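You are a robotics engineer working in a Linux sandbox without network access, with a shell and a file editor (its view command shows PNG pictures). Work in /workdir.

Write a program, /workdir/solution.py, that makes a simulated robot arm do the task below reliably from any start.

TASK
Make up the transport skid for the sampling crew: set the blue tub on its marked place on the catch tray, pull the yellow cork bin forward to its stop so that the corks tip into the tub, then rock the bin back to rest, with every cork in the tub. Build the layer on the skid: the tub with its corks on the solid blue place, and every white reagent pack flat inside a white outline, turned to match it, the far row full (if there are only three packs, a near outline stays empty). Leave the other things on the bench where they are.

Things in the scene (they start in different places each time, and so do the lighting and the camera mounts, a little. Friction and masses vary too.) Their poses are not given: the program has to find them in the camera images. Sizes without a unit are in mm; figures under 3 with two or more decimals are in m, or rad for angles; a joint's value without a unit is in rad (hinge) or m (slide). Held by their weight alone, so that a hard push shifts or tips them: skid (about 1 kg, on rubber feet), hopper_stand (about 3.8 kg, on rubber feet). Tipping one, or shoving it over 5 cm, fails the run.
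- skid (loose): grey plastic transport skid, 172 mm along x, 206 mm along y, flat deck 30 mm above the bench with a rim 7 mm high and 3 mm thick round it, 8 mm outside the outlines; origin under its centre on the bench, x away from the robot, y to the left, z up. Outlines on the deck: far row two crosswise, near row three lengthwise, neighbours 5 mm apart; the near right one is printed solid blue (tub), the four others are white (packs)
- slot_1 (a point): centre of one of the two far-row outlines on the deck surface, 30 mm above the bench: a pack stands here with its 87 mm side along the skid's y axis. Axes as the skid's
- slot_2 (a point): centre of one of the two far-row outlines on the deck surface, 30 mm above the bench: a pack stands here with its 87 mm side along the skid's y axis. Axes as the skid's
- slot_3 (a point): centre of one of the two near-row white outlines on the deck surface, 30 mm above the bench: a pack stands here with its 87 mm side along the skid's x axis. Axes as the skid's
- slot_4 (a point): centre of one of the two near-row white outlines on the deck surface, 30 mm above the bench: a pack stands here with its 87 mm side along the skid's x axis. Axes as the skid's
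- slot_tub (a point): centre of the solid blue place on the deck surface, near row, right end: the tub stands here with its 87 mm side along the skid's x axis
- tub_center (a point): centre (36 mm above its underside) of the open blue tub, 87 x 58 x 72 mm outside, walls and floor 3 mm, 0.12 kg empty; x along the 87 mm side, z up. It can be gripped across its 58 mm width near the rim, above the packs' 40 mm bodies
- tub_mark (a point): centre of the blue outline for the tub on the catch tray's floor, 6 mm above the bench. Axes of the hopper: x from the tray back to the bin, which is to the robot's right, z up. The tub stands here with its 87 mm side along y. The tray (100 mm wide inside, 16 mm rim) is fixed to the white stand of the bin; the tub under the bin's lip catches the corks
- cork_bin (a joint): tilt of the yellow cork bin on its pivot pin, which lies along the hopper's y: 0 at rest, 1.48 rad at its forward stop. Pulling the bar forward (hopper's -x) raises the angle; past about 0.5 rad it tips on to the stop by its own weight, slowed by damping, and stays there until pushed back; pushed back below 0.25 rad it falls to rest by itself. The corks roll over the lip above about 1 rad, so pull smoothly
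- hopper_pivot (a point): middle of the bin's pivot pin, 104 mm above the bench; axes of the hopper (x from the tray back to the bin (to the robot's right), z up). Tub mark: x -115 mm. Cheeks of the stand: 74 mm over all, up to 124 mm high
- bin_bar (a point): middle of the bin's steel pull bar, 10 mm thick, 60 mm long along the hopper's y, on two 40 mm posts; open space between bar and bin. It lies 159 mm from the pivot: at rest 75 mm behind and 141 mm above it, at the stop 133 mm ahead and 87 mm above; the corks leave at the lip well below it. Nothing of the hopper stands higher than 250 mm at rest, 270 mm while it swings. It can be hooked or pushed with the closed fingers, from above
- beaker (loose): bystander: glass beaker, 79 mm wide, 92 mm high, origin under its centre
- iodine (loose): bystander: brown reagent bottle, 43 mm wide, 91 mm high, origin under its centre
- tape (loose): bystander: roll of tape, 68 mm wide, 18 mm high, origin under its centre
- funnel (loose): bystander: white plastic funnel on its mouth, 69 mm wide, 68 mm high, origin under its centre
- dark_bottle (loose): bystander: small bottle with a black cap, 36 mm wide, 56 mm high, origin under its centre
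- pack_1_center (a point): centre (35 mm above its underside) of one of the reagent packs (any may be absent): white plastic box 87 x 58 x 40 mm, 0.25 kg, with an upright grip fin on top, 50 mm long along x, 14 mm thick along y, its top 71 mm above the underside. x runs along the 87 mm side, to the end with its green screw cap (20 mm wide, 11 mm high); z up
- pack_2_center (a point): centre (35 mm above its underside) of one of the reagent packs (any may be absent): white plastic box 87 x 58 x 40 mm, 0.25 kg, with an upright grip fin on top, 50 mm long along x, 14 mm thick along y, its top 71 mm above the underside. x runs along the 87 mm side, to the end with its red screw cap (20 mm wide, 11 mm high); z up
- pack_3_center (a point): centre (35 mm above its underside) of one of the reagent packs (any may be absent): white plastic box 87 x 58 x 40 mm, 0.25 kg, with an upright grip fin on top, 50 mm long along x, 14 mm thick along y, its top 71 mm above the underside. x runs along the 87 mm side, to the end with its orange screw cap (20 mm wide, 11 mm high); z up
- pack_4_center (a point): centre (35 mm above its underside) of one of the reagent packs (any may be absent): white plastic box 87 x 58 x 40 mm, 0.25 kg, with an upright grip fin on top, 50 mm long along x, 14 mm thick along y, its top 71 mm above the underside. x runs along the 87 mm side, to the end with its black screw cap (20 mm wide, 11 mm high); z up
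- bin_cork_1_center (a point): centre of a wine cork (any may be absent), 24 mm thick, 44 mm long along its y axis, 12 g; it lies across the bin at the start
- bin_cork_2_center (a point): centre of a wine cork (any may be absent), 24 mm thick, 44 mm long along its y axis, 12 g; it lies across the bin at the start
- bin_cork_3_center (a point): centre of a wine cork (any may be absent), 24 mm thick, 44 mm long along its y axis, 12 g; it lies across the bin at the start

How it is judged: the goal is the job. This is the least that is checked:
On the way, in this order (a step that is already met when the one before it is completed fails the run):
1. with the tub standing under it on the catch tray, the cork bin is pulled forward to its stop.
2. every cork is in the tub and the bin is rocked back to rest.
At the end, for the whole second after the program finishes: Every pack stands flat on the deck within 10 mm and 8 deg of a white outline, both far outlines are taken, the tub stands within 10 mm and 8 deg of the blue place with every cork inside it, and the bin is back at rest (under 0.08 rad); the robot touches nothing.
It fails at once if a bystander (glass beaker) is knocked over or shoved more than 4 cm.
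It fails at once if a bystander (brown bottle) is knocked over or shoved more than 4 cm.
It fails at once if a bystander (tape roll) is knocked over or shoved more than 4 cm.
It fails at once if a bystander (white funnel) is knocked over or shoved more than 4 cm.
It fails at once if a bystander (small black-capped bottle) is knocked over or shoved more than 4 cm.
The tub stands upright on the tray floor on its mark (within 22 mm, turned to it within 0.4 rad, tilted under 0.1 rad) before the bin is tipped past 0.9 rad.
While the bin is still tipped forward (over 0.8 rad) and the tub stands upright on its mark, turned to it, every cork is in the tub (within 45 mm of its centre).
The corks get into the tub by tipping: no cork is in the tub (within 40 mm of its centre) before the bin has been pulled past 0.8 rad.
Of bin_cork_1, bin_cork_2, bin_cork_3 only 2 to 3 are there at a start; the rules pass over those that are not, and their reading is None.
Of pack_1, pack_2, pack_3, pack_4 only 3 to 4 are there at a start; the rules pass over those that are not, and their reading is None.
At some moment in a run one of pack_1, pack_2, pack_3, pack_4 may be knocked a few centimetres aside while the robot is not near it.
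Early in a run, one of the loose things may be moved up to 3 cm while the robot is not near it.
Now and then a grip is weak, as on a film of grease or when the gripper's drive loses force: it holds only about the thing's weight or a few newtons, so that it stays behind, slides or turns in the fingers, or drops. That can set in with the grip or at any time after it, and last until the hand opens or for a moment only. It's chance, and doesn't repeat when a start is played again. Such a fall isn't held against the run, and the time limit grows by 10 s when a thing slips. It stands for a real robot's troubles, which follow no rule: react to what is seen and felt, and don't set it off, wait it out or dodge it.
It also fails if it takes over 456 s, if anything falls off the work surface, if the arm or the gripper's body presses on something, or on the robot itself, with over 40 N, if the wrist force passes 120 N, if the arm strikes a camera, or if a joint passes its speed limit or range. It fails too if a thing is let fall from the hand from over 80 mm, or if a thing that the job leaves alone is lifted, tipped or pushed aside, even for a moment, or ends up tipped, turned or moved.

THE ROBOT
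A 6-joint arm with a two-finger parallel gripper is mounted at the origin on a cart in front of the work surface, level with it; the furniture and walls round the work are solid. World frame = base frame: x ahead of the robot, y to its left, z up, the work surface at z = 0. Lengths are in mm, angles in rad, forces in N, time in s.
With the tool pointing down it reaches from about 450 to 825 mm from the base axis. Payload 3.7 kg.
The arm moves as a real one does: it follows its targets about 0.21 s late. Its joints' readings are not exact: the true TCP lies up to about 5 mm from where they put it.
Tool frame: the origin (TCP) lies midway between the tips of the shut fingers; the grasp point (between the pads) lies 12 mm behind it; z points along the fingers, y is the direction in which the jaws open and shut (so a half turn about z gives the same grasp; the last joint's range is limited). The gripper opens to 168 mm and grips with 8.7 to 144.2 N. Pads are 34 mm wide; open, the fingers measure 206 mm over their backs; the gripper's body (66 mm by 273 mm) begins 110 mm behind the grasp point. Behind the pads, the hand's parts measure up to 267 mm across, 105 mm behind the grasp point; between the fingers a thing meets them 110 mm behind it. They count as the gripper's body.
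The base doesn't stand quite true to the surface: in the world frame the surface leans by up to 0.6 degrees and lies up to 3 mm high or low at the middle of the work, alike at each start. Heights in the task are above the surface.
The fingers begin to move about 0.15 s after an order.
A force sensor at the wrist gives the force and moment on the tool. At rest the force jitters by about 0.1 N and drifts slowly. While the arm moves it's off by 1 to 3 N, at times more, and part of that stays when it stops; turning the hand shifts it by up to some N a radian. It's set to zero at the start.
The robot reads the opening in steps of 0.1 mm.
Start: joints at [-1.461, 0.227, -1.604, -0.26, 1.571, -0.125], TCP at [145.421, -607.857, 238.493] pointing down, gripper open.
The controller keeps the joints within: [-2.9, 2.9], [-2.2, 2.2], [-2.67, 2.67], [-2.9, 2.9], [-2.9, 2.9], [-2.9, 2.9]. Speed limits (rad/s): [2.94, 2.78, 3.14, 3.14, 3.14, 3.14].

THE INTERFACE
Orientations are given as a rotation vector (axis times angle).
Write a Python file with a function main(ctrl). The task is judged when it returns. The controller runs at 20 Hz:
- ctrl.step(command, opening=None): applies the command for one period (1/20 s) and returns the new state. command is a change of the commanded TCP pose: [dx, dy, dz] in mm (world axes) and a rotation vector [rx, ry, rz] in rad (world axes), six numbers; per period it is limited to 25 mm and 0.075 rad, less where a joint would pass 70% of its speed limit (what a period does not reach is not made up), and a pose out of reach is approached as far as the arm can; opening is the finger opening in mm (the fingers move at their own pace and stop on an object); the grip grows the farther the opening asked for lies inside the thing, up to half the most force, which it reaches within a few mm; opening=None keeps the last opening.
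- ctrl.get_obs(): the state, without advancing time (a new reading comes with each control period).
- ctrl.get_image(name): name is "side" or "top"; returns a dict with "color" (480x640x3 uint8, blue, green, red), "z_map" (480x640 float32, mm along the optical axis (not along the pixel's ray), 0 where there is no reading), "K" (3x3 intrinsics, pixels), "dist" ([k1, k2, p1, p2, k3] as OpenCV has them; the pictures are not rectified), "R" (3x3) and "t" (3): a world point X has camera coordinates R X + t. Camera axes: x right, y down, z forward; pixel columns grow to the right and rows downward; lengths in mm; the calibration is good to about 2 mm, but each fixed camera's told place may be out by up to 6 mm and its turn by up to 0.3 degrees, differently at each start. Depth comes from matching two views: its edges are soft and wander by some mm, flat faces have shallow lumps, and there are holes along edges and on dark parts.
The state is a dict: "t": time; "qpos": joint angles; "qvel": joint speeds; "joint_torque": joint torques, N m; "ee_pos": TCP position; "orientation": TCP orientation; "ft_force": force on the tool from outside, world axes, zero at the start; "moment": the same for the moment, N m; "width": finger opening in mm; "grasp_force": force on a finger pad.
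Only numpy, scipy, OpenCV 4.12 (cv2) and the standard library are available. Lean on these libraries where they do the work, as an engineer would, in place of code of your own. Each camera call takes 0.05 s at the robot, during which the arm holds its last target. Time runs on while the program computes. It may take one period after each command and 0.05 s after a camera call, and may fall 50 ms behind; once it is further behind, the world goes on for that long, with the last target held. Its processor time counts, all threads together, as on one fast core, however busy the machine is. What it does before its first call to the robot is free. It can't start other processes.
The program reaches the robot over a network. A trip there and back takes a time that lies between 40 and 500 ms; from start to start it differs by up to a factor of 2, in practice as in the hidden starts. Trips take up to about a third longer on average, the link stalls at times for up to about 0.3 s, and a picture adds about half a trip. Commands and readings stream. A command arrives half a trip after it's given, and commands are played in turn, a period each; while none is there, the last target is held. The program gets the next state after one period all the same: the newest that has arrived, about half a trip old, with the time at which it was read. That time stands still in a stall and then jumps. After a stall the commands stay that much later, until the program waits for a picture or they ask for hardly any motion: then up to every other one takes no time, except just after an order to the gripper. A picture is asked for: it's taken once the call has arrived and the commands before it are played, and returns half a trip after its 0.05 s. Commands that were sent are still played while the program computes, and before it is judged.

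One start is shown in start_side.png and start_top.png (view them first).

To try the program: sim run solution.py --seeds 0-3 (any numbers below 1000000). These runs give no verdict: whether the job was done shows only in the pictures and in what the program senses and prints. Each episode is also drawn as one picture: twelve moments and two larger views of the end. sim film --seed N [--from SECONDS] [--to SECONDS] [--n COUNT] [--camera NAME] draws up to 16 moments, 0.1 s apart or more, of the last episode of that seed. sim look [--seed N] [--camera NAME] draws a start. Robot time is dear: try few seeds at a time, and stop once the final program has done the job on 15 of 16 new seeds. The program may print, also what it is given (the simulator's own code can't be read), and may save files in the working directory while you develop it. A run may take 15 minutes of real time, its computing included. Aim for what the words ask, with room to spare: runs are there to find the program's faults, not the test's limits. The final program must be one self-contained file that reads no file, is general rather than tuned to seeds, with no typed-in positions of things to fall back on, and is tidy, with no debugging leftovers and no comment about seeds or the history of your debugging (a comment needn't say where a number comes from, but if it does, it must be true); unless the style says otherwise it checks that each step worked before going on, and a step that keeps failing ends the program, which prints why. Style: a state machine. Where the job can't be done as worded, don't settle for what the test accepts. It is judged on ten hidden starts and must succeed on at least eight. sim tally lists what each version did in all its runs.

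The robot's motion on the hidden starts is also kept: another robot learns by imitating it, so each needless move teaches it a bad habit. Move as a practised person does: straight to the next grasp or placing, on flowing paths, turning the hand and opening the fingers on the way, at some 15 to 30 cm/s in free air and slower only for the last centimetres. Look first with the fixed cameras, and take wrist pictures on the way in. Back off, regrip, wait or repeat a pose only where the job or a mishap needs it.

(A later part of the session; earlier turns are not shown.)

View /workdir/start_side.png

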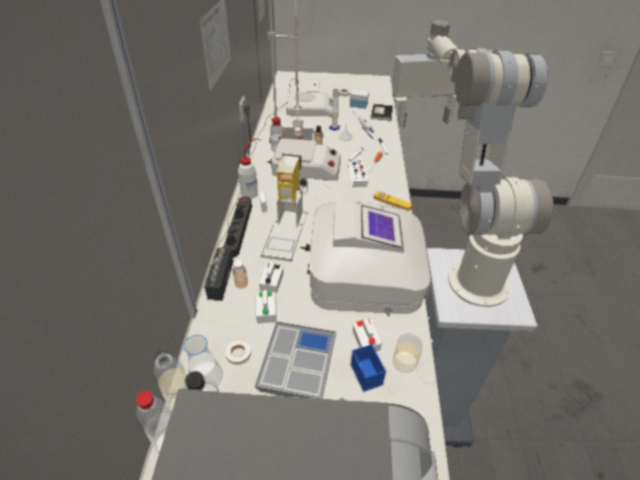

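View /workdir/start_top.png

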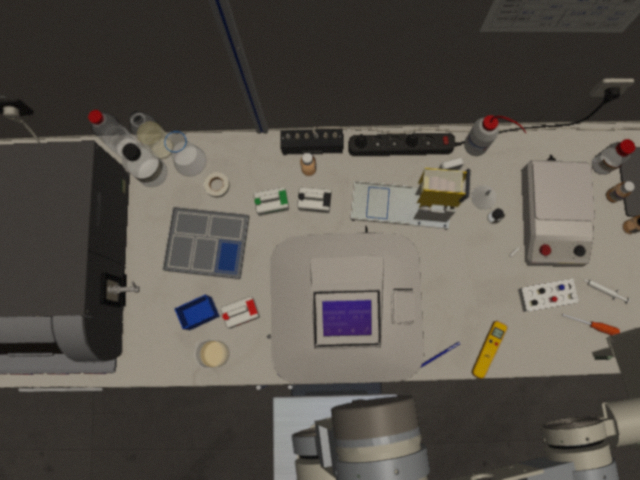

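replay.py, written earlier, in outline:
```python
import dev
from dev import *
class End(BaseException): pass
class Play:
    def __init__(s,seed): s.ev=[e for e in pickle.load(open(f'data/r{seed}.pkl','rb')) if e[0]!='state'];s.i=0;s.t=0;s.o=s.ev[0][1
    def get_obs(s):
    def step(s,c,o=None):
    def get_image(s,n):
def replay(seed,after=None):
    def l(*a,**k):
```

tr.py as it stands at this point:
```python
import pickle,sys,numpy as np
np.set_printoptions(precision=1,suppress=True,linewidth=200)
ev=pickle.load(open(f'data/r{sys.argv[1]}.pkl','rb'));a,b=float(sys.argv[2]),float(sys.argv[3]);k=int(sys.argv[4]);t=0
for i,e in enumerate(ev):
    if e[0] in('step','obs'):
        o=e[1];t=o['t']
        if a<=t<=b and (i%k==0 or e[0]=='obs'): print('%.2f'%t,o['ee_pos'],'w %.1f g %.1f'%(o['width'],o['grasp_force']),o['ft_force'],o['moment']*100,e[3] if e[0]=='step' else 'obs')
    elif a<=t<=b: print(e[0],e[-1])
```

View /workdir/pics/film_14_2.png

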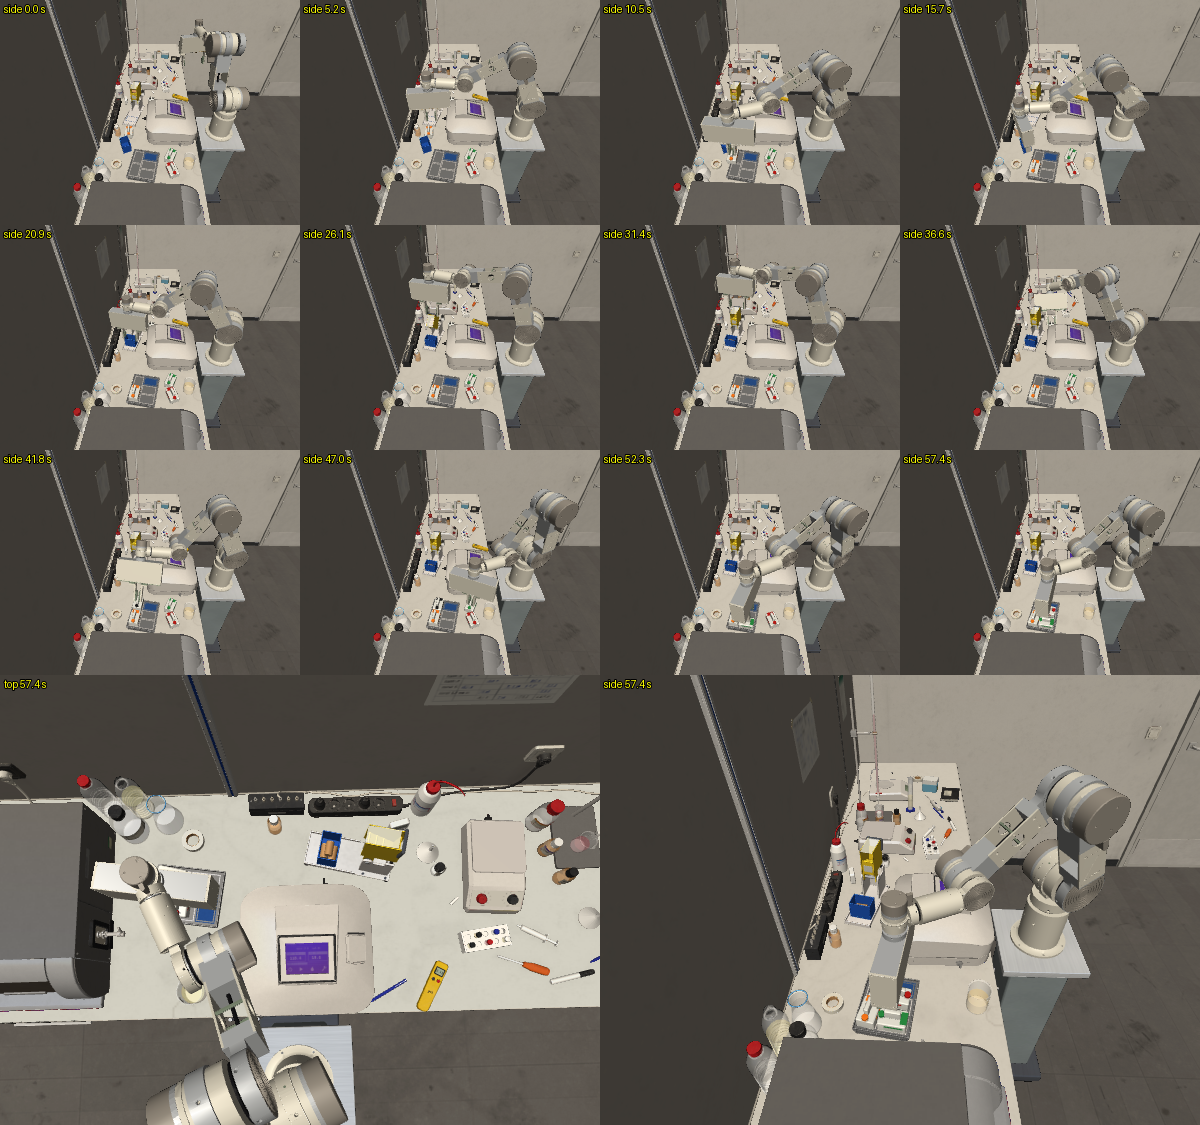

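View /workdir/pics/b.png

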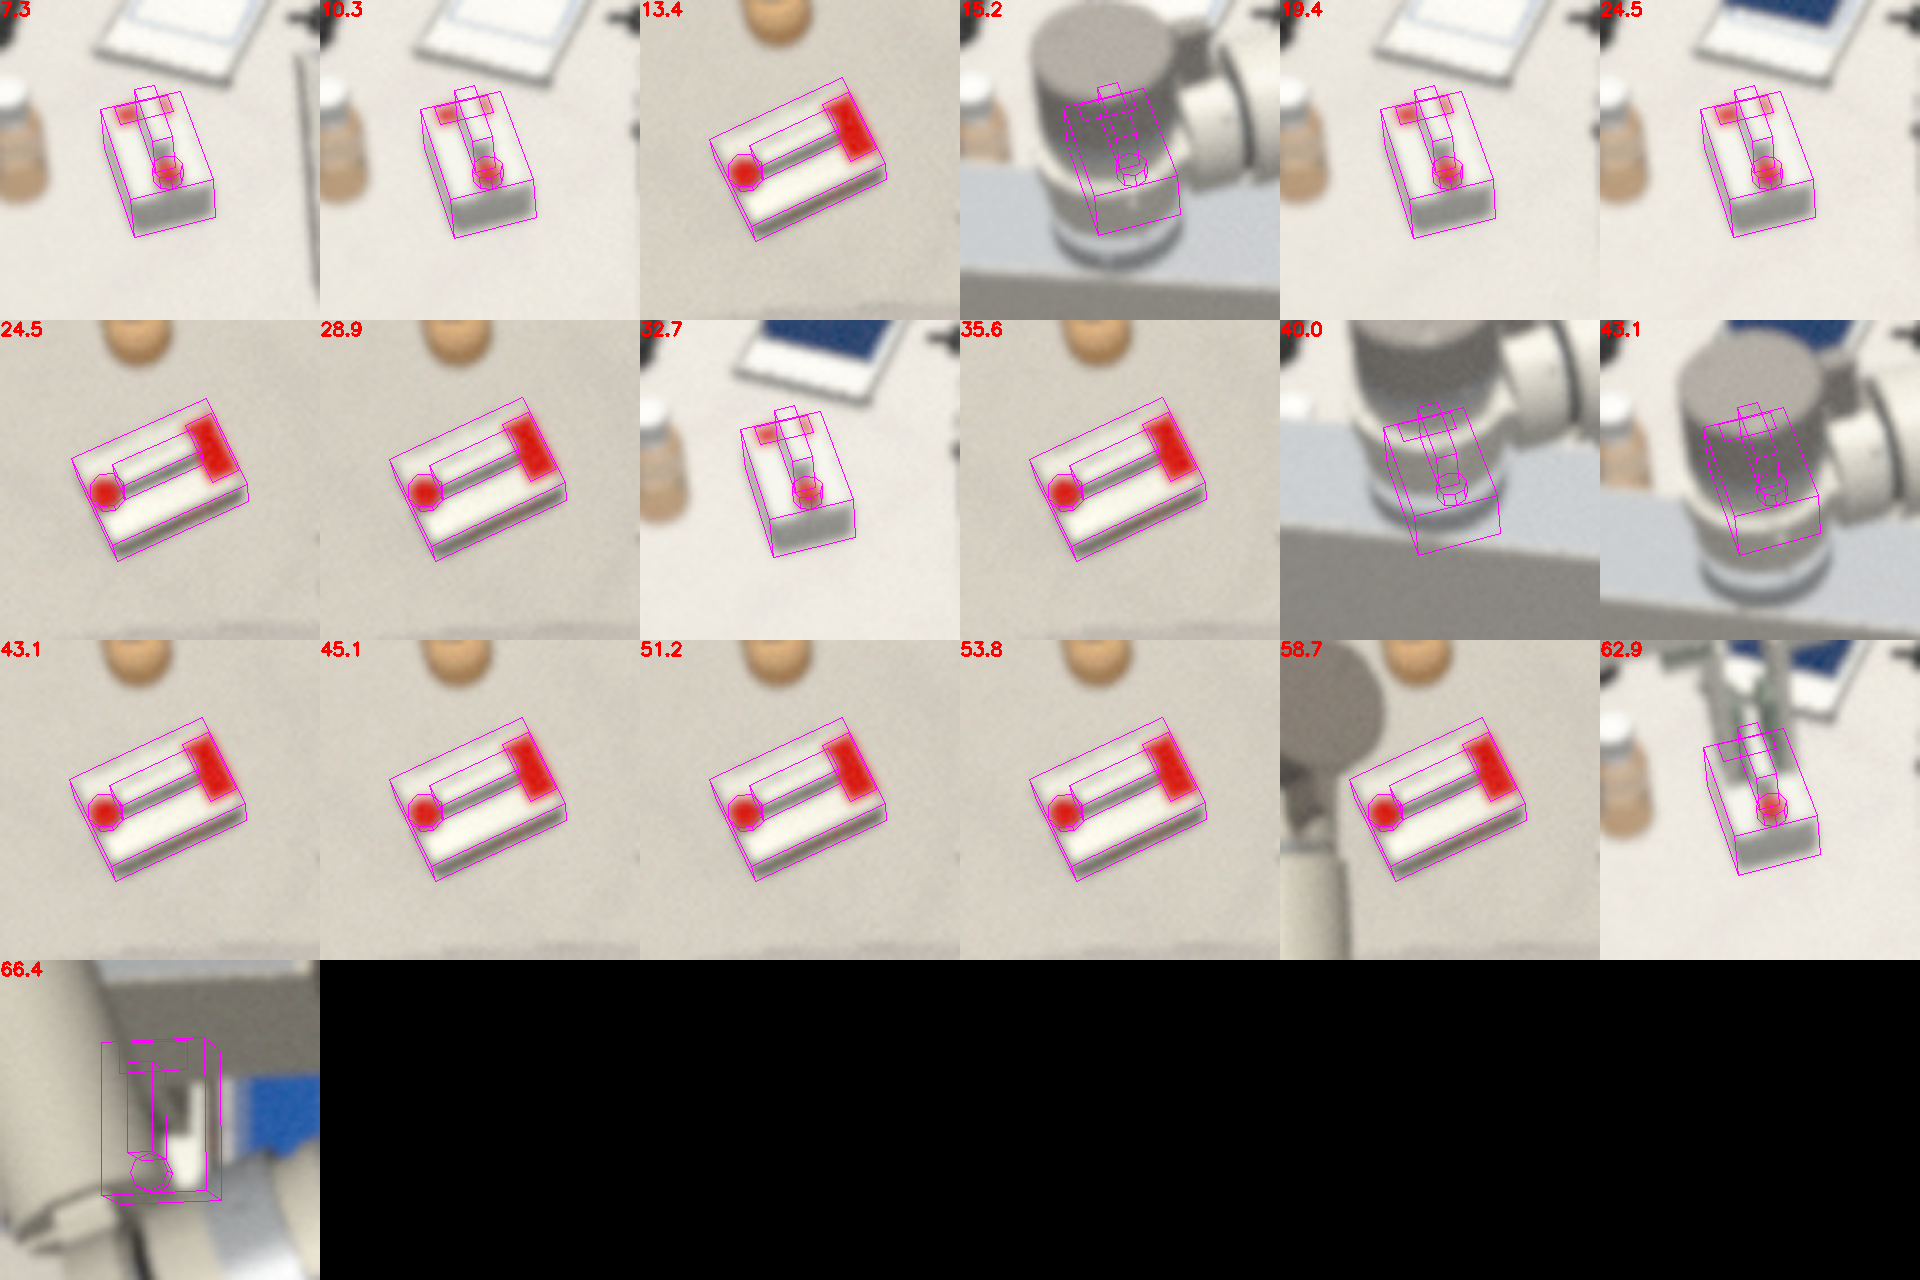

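```bash
cd /workdir; cat > t10.py <<'E'
from replay import *
import io,contextlib
rows=[];ims=[]
def after(j,t):
    sc=j.scene
    for v in j.views:
        for th in sc.things:
            if j.transfer and th is j.transfer.thing and j.robot.state['grasp_force']>1 and 'bin' not in j.step: continue
            f=fit(th.shape,th.pose,[v],blurs=(1.5,0));c=Comparison(th.shape,th.pose,v,0)
            if .1<f.visible<.93: rows.append('%s %.0f %-4s %-6s vis %.2f exp %.2f solid %.2f mis %.2f/%.2f'%(seed,t,v.name,th.name[:6],f.visible,sc.exposure(v.name,th,v.q),f.solid,f.misfit,c.misfit)+' %s %.1f sd %s'%(f.pose[:2,3],np.degrees(yaw_of(f.pose)),np.sqrt(np.diag(np.linalg.inv(np.linalg.inv(f.covariance)[np.ix_([0,1,5],[0,1,5])])))*(1,1,57)))
        if 27<t<44 and len(ims)<24:
            c=v.project(apply(sc.hopper.pose,[(70,0,110)]))[0][0].round()
            ims.append(cv2.resize(cv2.getRectSubPix(v.colour,(121,121),tuple(c)),(363,363),interpolation=cv2.INTER_CUBIC))
            if v.name=='top':
                m=np.ones(v.depth.shape,bool);P=v.points(m);k=sc.tub.contains(P,-3);h=v.hsv[m][k];h=h[h[:,0]<30]
                if len(h): rows.append('   corks %d %s'%(len(h),np.percentile(h,[10,50,90],axis=0).T.tolist()))
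for seed in '23':
    with contextlib.redirect_stdout(io.StringIO()): j=replay(seed,after)
    v=j.scene.first_views['top'];m=np.ones(v.depth.shape,bool);L=apply(np.linalg.inv(j.scene.hopper.pose),v.points(m))
    k=(abs(L[:,0]-140)<25)&(abs(L[:,1]+35)<15);print('cheek',np.median(L[k&(abs(L[:,2]-60)<30),1]),'wall',np.median(L[k&(abs(L[:,2]-200)<25),1]))
print('\n'.join(sorted(rows,key=lambda r:(r[0],r.split()[3]))));sheetof(ims,5)
E
python3 t10.py; python3 tr.py 3 28.5 35.5 8
```

View /workdir/pics/a.png

```text
cheek -34.38488466412264 wall -25.209314623361593
cheek -35.60149485026949 wall -29.699164923917124
   corks 256 [[9.0, 14.0, 15.0], [106.5, 156.0, 163.0], [86.0, 118.0, 135.0]]
   corks 297 [[11.0, 15.0, 16.0], [121.6, 166.0, 172.0], [87.6, 123.0, 150.0]]
   corks 301 [[11.0, 15.0, 16.0], [113.0, 166.0, 172.0], [87.0, 123.0, 149.0]]
   corks 301 [[11.0, 15.0, 16.0], [116.0, 166.0, 173.0], [85.0, 121.0, 148.0]]
   corks 306 [[10.5, 15.0, 16.0], [109.0, 165.5, 172.0], [88.0, 123.5, 151.0]]
   corks 257 [[10.0, 15.0, 15.0], [98.2, 156.0, 163.0], [88.0, 121.0, 137.0]]
2 6 side black  vis 0.21 exp 0.34 solid 0.67 mis 0.25/0.29 [ 514.59 -314.29] 97.3 sd [1.03 1.06 1.91]
2 20 side black  vis 0.20 exp 0.32 solid 1.00 mis 0.19/0.27 [ 515.24 -313.74] 96.2 sd [0.67 0.88 1.35]
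2 28 side black  vis 0.25 exp 0.41 solid 1.00 mis 0.20/0.29 [ 515.55 -314.24] 96.0 sd [0.61 0.76 1.2 ]
2 32 side black  vis 0.27 exp 0.41 solid 0.56 mis 0.19/0.31 [ 515.35 -314.28] 96.5 sd [0.6  0.75 1.2 ]
2 46 side black  vis 0.86 exp 1.00 solid 0.97 mis 0.43/0.43 [582.46 265.32] 82.3 sd [0.33 0.55 0.69]
2 55 side black  vis 0.85 exp 1.00 solid 1.00 mis 0.42/0.42 [582.45 265.19] 82.3 sd [0.33 0.55 0.68]
2 8 side green  vis 0.93 exp 1.00 solid 0.99 mis 0.32/0.32 [374.03 243.59] 68.2 sd [0.29 0.41 0.52]
2 28 side green  vis 0.93 exp 1.00 solid 1.00 mis 0.32/0.32 [373.84 243.31] 68.1 sd [0.29 0.42 0.52]
2 32 side green  vis 0.92 exp 1.00 solid 0.99 mis 0.32/0.32 [374.   243.36] 68.2 sd [0.29 0.41 0.52]
2 42 side green  vis 0.93 exp 1.00 solid 1.00 mis 0.32/0.32 [374.17 243.  ] 68.1 sd [0.29 0.41 0.51]
2 55 top  green  vis 0.64 exp 0.62 solid 0.97 mis 0.44/0.47 [529.14 386.62] -8.2 sd [0.72 0.29 0.72]
2 6 side hopper vis 0.28 exp 0.80 solid 0.96 mis 0.26/0.28 [ 674.64 -112.93] -103.7 sd [0.39 0.93 0.49]
2 20 side hopper vis 0.44 exp 1.00 solid 0.98 mis 0.49/0.48 [ 674.89 -112.93] -103.3 sd [0.39 0.71 0.39]
2 20 top  hopper vis 0.32 exp 0.24 solid 0.98 mis 0.42/0.71 [ 672.53 -118.63] -103.6 sd [0.45 0.39 0.36]
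2 24 top  hopper vis 0.74 exp 1.00 solid 0.97 mis 0.98/0.98 [ 673.85 -113.79] -103.6 sd [0.41 0.52 0.41]
2 28 side hopper vis 0.44 exp 1.00 solid 0.93 mis 0.75/0.73 [ 674.91 -113.79] -103.5 sd [0.49 0.64 0.48]
2 30 top  hopper vis 0.63 exp 1.00 solid 0.96 mis 0.58/0.60 [ 673.71 -115.29] -103.5 sd [0.3  0.39 0.28]
2 32 side hopper vis 0.45 exp 1.00 solid 0.89 mis 0.87/0.87 [ 674.76 -114.34] -103.7 sd [0.52 0.67 0.51]
2 32 top  hopper vis 0.63 exp 1.00 solid 0.95 mis 0.59/0.57 [ 674.08 -114.16] -103.5 sd [0.29 0.4  0.28]
2 34 top  hopper vis 0.32 exp 0.82 solid 0.90 mis 0.59/0.58 [ 674.02 -113.2 ] -103.9 sd [0.37 0.51 0.46]
2 37 top  hopper vis 0.62 exp 1.00 solid 0.97 mis 0.58/0.56 [ 673.87 -114.38] -103.4 sd [0.29 0.42 0.28]
2 46 side hopper vis 0.46 exp 1.00 solid 0.94 mis 0.77/0.77 [ 675.1  -114.49] -103.6 sd [0.5  0.66 0.5 ]
2 50 side hopper vis 0.43 exp 0.97 solid 0.93 mis 0.80/0.82 [ 674.68 -114.57] -103.6 sd [0.65 0.75 0.58]
2 55 side hopper vis 0.43 exp 1.00 solid 0.90 mis 0.71/0.70 [ 675.18 -114.13] -103.5 sd [0.43 0.57 0.42]
2 55 top  hopper vis 0.62 exp 1.00 solid 0.98 mis 0.48/0.52 [ 674.99 -113.57] -103.5 sd [0.27 0.36 0.26]
2 6 side orange vis 0.82 exp 1.00 solid 1.00 mis 0.38/0.38 [673.62  42.41] 96.1 sd [0.43 0.8  0.87]
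2 50 side orange vis 0.45 exp 0.14 solid 0.06 mis 0.45/0.79 [606.15 378.31] 80.5 sd [0.96 0.64 1.76]
2 55 top  orange vis 0.92 exp 1.00 solid 0.96 mis 0.48/0.48 [597.77 356.55] 82.4 sd [0.45 0.63 0.91]
2 11 top  red pa vis 0.58 exp 0.19 solid 0.93 mis 0.28/0.36 [368.41 345.39] 110.8 sd [0.23 0.36 0.48]
2 11 top  skid   vis 0.20 exp 0.28 solid 0.99 mis 0.30/0.32 [544.21 318.53] -8.2 sd [0.19 0.34 0.18]
2 16 top  skid   vis 0.75 exp 0.77 solid 0.99 mis 0.32/0.32 [544.82 318.98] -8.5 sd [0.16 0.16 0.14]
2 20 side skid   vis 0.78 exp 1.00 solid 0.99 mis 0.28/0.28 [544.94 318.71] -8.6 sd [0.09 0.1  0.07]
2 20 top  skid   vis 0.83 exp 1.00 solid 0.99 mis 0.28/0.29 [544.68 319.25] -8.4 sd [0.15 0.15 0.12]
2 24 top  skid   vis 0.83 exp 1.00 solid 0.99 mis 0.28/0.28 [544.72 319.17] -8.4 sd [0.15 0.15 0.12]
2 28 side skid   vis 0.79 exp 1.00 solid 0.99 mis 0.30/0.31 [544.94 318.42] -8.6 sd [0.09 0.11 0.08]
2 30 top  skid   vis 0.83 exp 1.00 solid 0.99 mis 0.30/0.30 [544.72 319.05] -8.4 sd [0.15 0.15 0.13]
2 32 side skid   vis 0.79 exp 1.00 solid 0.99 mis 0.30/0.30 [545.02 318.37] -8.6 sd [0.09 0.11 0.08]
2 32 top  skid   vis 0.83 exp 1.00 solid 0.99 mis 0.28/0.28 [544.86 318.79] -8.4 sd [0.15 0.15 0.12]
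2 34 top  skid   vis 0.83 exp 1.00 solid 0.99 mis 0.29/0.29 [544.8  318.92] -8.4 sd [0.15 0.15 0.12]
2 37 top  skid   vis 0.83 exp 1.00 solid 0.98 mis 0.30/0.30 [544.71 318.98] -8.4 sd [0.15 0.15 0.12]
2 42 side skid   vis 0.67 exp 1.00 solid 0.98 mis 0.30/0.30 [545.03 318.04] -8.7 sd [0.12 0.13 0.1 ]
2 46 side skid   vis 0.66 exp 1.00 solid 0.98 mis 0.31/0.31 [545.16 318.37] -8.6 sd [0.12 0.14 0.1 ]
2 50 side skid   vis 0.20 exp 0.40 solid 0.97 mis 0.24/0.30 [544.76 316.48] -8.8 sd [0.18 0.27 0.14]
2 55 side skid   vis 0.30 exp 0.79 solid 0.91 mis 0.34/0.41 [545.22 316.65] -8.8 sd [0.27 0.28 0.23]
2 55 top  skid   vis 0.46 exp 0.89 solid 0.99 mis 0.29/0.31 [545.92 319.49] -8.0 sd [0.24 0.24 0.2 ]
2 24 top  tub    vis 0.87 exp 1.00 solid 0.94 mis 0.25/0.25 [ 672.33 -111.99] -13.3 sd [0.28 0.18 0.31]
2 28 side tub    vis 0.71 exp 1.00 solid 0.99 mis 0.32/0.32 [ 675.51 -115.08] -11.4 sd [0.53 0.67 1.24]
2 30 top  tub    vis 0.53 exp 1.00 solid 0.51 mis 0.28/0.27 [ 672.78 -112.16] -13.2 sd [0.39 0.27 0.43]
2 32 top  tub    vis 0.51 exp 1.00 solid 0.50 mis 0.27/0.32 [ 672.89 -112.51] -13.1 sd [0.42 0.28 0.45]
2 34 top  tub    vis 0.51 exp 1.00 solid 0.52 mis 0.28/0.27 [ 672.8  -112.38] -13.2 sd [0.4  0.26 0.43]
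2 37 top  tub    vis 0.48 exp 1.00 solid 0.58 mis 0.29/0.29 [ 672.81 -112.15] -13.2 sd [0.41 0.27 0.44]
2 55 top  tub    vis 0.48 exp 1.00 solid 0.44 mis 0.28/0.29 [ 673.64 -112.43] -13.1 sd [0.44 0.29 0.46]
3 7 side green  vis 0.37 exp 0.62 solid 1.00 mis 0.25/0.32 [ 519.76 -336.2 ] 101.9 sd [0.56 0.94 1.2 ]
3 10 side green  vis 0.39 exp 0.62 solid 0.88 mis 0.25/0.29 [ 520.19 -336.34] 101.7 sd [0.5  0.89 1.11]
3 15 side green  vis 0.39 exp 0.53 solid 1.00 mis 0.27/0.30 [ 520.46 -336.58] 101.9 sd [0.55 0.91 1.22]
3 19 side green  vis 0.42 exp 0.59 solid 1.00 mis 0.24/0.29 [ 520.71 -336.64] 101.2 sd [0.52 0.99 1.17]
3 25 side green  vis 0.23 exp 0.43 solid 1.00 mis 0.22/0.26 [ 520.93 -336.01] 100.4 sd [0.78 1.59 1.73]
3 33 side green  vis 0.40 exp 0.59 solid 0.88 mis 0.26/0.33 [ 519.79 -336.46] 102.0 sd [0.59 1.01 1.28]
3 40 side green  vis 0.28 exp 0.31 solid 0.94 mis 0.16/0.32 [ 519.14 -336.16] 102.4 sd [0.4  0.76 0.94]
3 43 side green  vis 0.37 exp 0.52 solid 0.94 mis 0.24/0.24 [ 519.69 -336.16] 101.8 sd [0.55 0.94 1.18]
3 51 top  green  vis 0.84 exp 1.00 solid 0.98 mis 0.33/0.34 [ 520.47 -336.3 ] 102.0 sd [0.36 0.38 0.68]
3 63 side green  vis 0.85 exp 1.00 solid 0.98 mis 0.51/0.51 [588.13 271.94] 91.5 sd [0.35 0.61 0.71]
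3 15 side hopper vis 0.53 exp 0.58 solid 0.98 mis 0.33/0.33 [ 662.27 -122.64] -102.5 sd [0.58 0.74 0.53]
3 25 side hopper vis 0.45 exp 1.00 solid 0.98 mis 0.34/0.36 [ 662.16 -121.75] -102.4 sd [0.43 0.39 0.42]
3 25 top  hopper vis 0.32 exp 0.24 solid 0.97 mis 0.45/0.44 [ 660.6  -127.01] -102.6 sd [0.6  0.43 0.46]
3 29 top  hopper vis 0.76 exp 1.00 solid 0.94 mis 1.01/1.02 [ 661.04 -124.32] -102.6 sd [0.4  0.53 0.38]
3 33 side hopper vis 0.45 exp 1.00 solid 0.90 mis 0.70/0.70 [ 662.45 -122.09] -102.3 sd [0.6  0.49 0.56]
3 36 top  hopper vis 0.66 exp 1.00 solid 0.95 mis 0.73/0.72 [ 661.35 -123.75] -102.7 sd [0.23 0.34 0.22]
3 43 side hopper vis 0.11 exp 0.64 solid 1.00 mis 0.62/0.65 [ 661.03 -122.94] -102.3 sd [1.09 2.17 0.87]
3 43 top  hopper vis 0.65 exp 1.00 solid 0.96 mis 0.74/0.74 [ 660.77 -124.62] -102.6 sd [0.23 0.35 0.22]
3 45 top  hopper vis 0.66 exp 1.00 solid 0.95 mis 0.74/0.76 [ 660.92 -124.08] -102.6 sd [0.23 0.33 0.22]
3 51 top  hopper vis 0.66 exp 1.00 solid 0.96 mis 0.75/0.74 [ 661.23 -123.32] -102.7 sd [0.24 0.35 0.23]
3 54 top  hopper vis 0.66 exp 1.00 solid 0.95 mis 0.74/0.74 [ 661.12 -124.66] -102.7 sd [0.25 0.37 0.23]
3 59 top  hopper vis 0.65 exp 1.00 solid 0.97 mis 0.73/0.72 [ 661.2  -123.35] -102.7 sd [0.23 0.34 0.22]
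3 63 side hopper vis 0.23 exp 0.58 solid 0.89 mis 0.83/0.86 [ 649.58 -121.1 ] -106.8 sd [2.54 3.2  3.36]
3 66 top  hopper vis 0.67 exp 1.00 solid 0.93 mis 0.78/0.79 [ 661.2 -123.6] -102.6 sd [0.23 0.33 0.22]
3 15 side orange vis 0.62 exp 1.00 solid 1.00 mis 0.51/0.50 [585.5  364.47] 84.7 sd [1.15 0.89 1.88]
3 40 side orange vis 0.90 exp 1.00 solid 1.00 mis 0.35/0.35 [580.47 373.91] 87.8 sd [0.39 0.55 0.77]
3 59 top  orange vis 0.92 exp 1.00 solid 0.91 mis 0.49/0.50 [585.06 361.71] 91.0 sd [0.37 0.59 0.79]
3 10 side skid   vis 0.84 exp 0.82 solid 1.00 mis 0.37/0.38 [541.53 316.99] 1.6 sd [0.1  0.12 0.09]
3 13 top  skid   vis 0.29 exp 0.36 solid 0.98 mis 0.41/0.41 [541.33 316.36] 2.2 sd [0.24 0.3  0.26]
3 15 side skid   vis 0.49 exp 0.68 solid 0.97 mis 0.42/0.41 [541.15 315.92] 1.2 sd [0.39 0.26 0.26]
3 19 side skid   vis 0.80 exp 1.00 solid 0.99 mis 0.36/0.36 [541.71 316.52] 1.6 sd [0.14 0.15 0.11]
3 25 side skid   vis 0.80 exp 1.00 solid 0.99 mis 0.36/0.36 [541.38 316.76] 1.5 sd [0.14 0.15 0.11]
3 25 top  skid   vis 0.83 exp 1.00 solid 0.99 mis 0.29/0.29 [541.49 316.37] 1.7 sd [0.15 0.15 0.13]
3 29 top  skid   vis 0.83 exp 1.00 solid 0.98 mis 0.26/0.26 [541.28 316.12] 1.8 sd [0.15 0.14 0.13]
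3 33 side skid   vis 0.80 exp 1.00 solid 0.99 mis 0.35/0.35 [541.17 316.59] 1.5 sd [0.14 0.15 0.11]
3 36 top  skid   vis 0.84 exp 1.00 solid 0.98 mis 0.26/0.26 [541.18 316.83] 1.8 sd [0.14 0.14 0.12]
3 40 side skid   vis 0.54 exp 0.78 solid 0.97 mis 0.37/0.37 [540.33 315.91] 1.1 sd [0.32 0.27 0.23]
3 43 side skid   vis 0.40 exp 0.64 solid 0.97 mis 0.35/0.36 [539.9  315.63] 0.9 sd [0.42 0.26 0.27]
3 43 top  skid   vis 0.34 exp 0.38 solid 0.95 mis 0.35/0.40 [540.7  316.92] 1.8 sd [0.2  0.25 0.21]
3 45 top  skid   vis 0.28 exp 0.35 solid 0.96 mis 0.40/0.49 [541.26 317.47] 1.8 sd [0.24 0.32 0.26]
3 51 top  skid   vis 0.82 exp 1.00 solid 0.98 mis 0.25/0.26 [541.03 317.07] 1.8 sd [0.15 0.14 0.12]
3 54 top  skid   vis 0.83 exp 1.00 solid 0.98 mis 0.28/0.28 [541.2  317.15] 1.8 sd [0.15 0.14 0.12]
3 59 top  skid   vis 0.47 exp 0.71 solid 0.98 mis 0.37/0.37 [541.35 316.98] 1.6 sd [0.21 0.18 0.17]
3 63 side skid   vis 0.68 exp 1.00 solid 0.98 mis 0.36/0.36 [540.89 317.75] 1.7 sd [0.16 0.18 0.13]
3 7 side tub    vis 0.48 exp 1.00 solid 1.00 mis 0.43/0.43 [356.62 236.61] -84.6 sd [1.3  0.64 1.99]
3 29 top  tub    vis 0.86 exp 1.00 solid 0.97 mis 0.24/0.24 [ 662.14 -121.7 ] -12.0 sd [0.31 0.19 0.33]
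3 33 side tub    vis 0.69 exp 1.00 solid 0.99 mis 0.27/0.26 [ 664.81 -124.23] -7.2 sd [0.42 0.62 1.04]
3 36 top  tub    vis 0.55 exp 1.00 solid 0.74 mis 0.27/0.28 [ 662.54 -122.04] -12.3 sd [0.49 0.33 0.53]
3 40 side tub    vis 0.12 exp 0.10 solid 0.64 mis 0.32/0.39 [ 664.   -118.64] -12.7 sd [0.82 0.81 1.72]
3 43 side tub    vis 0.86 exp 0.83 solid 0.99 mis 0.28/0.29 [ 662.9  -117.11] -5.3 sd [0.39 0.7  1.05]
3 43 top  tub    vis 0.56 exp 1.00 solid 0.67 mis 0.28/0.48 [ 662.42 -121.07] -12.3 sd [0.49 0.32 0.53]
3 45 top  tub    vis 0.59 exp 1.00 solid 0.65 mis 0.31/0.31 [ 662.44 -121.22] -12.3 sd [0.51 0.33 0.54]
3 51 top  tub    vis 0.56 exp 1.00 solid 0.66 mis 0.29/0.29 [ 662.45 -121.28] -12.3 sd [0.5  0.33 0.53]
3 54 top  tub    vis 0.55 exp 1.00 solid 0.66 mis 0.29/0.29 [ 662.57 -121.33] -12.3 sd [0.49 0.32 0.52]
3 59 top  tub    vis 0.54 exp 1.00 solid 0.66 mis 0.28/0.28 [ 662.46 -121.19] -12.3 sd [0.48 0.32 0.52]
3 66 top  tub    vis 0.57 exp 1.00 solid 0.69 mis 0.30/0.30 [ 662.5  -121.32] -12.2 sd [0.49 0.33 0.53]
28.90 [ 621.3 -315.7  235.7] w 68.8 g 35.8 [-11.1   5.2   9.9] [168.  346.3   2.6] obs
state pull
29.37 [ 621.3 -315.7  235.7] w 68.8 g 35.8 [-11.2   5.2   9.9] [168.3 346.5   3. ] 68.0
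29.77 [ 620.9 -314.7  236.1] w 68.8 g 35.7 [-8.1 -2.5  4.1] [-65.4 175.2  13.6] 68.0
30.18 [ 626.1 -291.7  246.2] w 68.8 g 35.8 [-9.8 -3.2  6.3] [-73.7 272.3   5. ] 68.0
30.55 [ 636.4 -248.9  254.2] w 68.9 g 36.8 [-10.   -1.4  12.5] [-23.3 280.3   2.6] 68.0
30.95 [ 649.2 -192.8  245.7] w 68.9 g 39.7 [-10.4   4.   13.3] [106.5 285.3   1.5] 68.0
31.38 [ 659.  -144.6  218.4] w 69.1 g 44.3 [-8.   4.1  5. ] [ 75.1 230.9   1.3] 68.0
31.77 [ 664.1 -120.1  192.8] w 69.1 g 46.5 [-8.   0.4  0.6] [ 29.9 185.1  18.5] 68.0
img side
32.69 [ 666.3 -114.2  184.3] w 69.1 g 47.2 [-27.8   2.2  30.8] [ 66.9 937.8 -30.6] obs
state rock_back
33.19 [ 666.3 -114.2  184.3] w 69.1 g 47.2 [-28.    2.2  30.8] [ 66.3 937.  -30.5] 68.0
33.53 [ 665.2 -114.2  184.7] w 69.1 g 47.4 [-4.9  0.8 -0.5] [-26.   29.9 -26.3] 68.0
33.98 [ 658.  -142.4  215.4] w 69.1 g 44.6 [-7.9  4.5 -5. ] [173.8 210.7   6.3] 68.0
34.39 [ 644.5 -208.7  249. ] w 68.9 g 39.1 [-6.9  2.8 -5.2] [121.5 161.6   7.9] 68.0
34.79 [ 628.9 -278.3  249.2] w 68.9 g 37.5 [-7.3  2.7  0.7] [106.4 169.1   8.1] 100.0
img top
```

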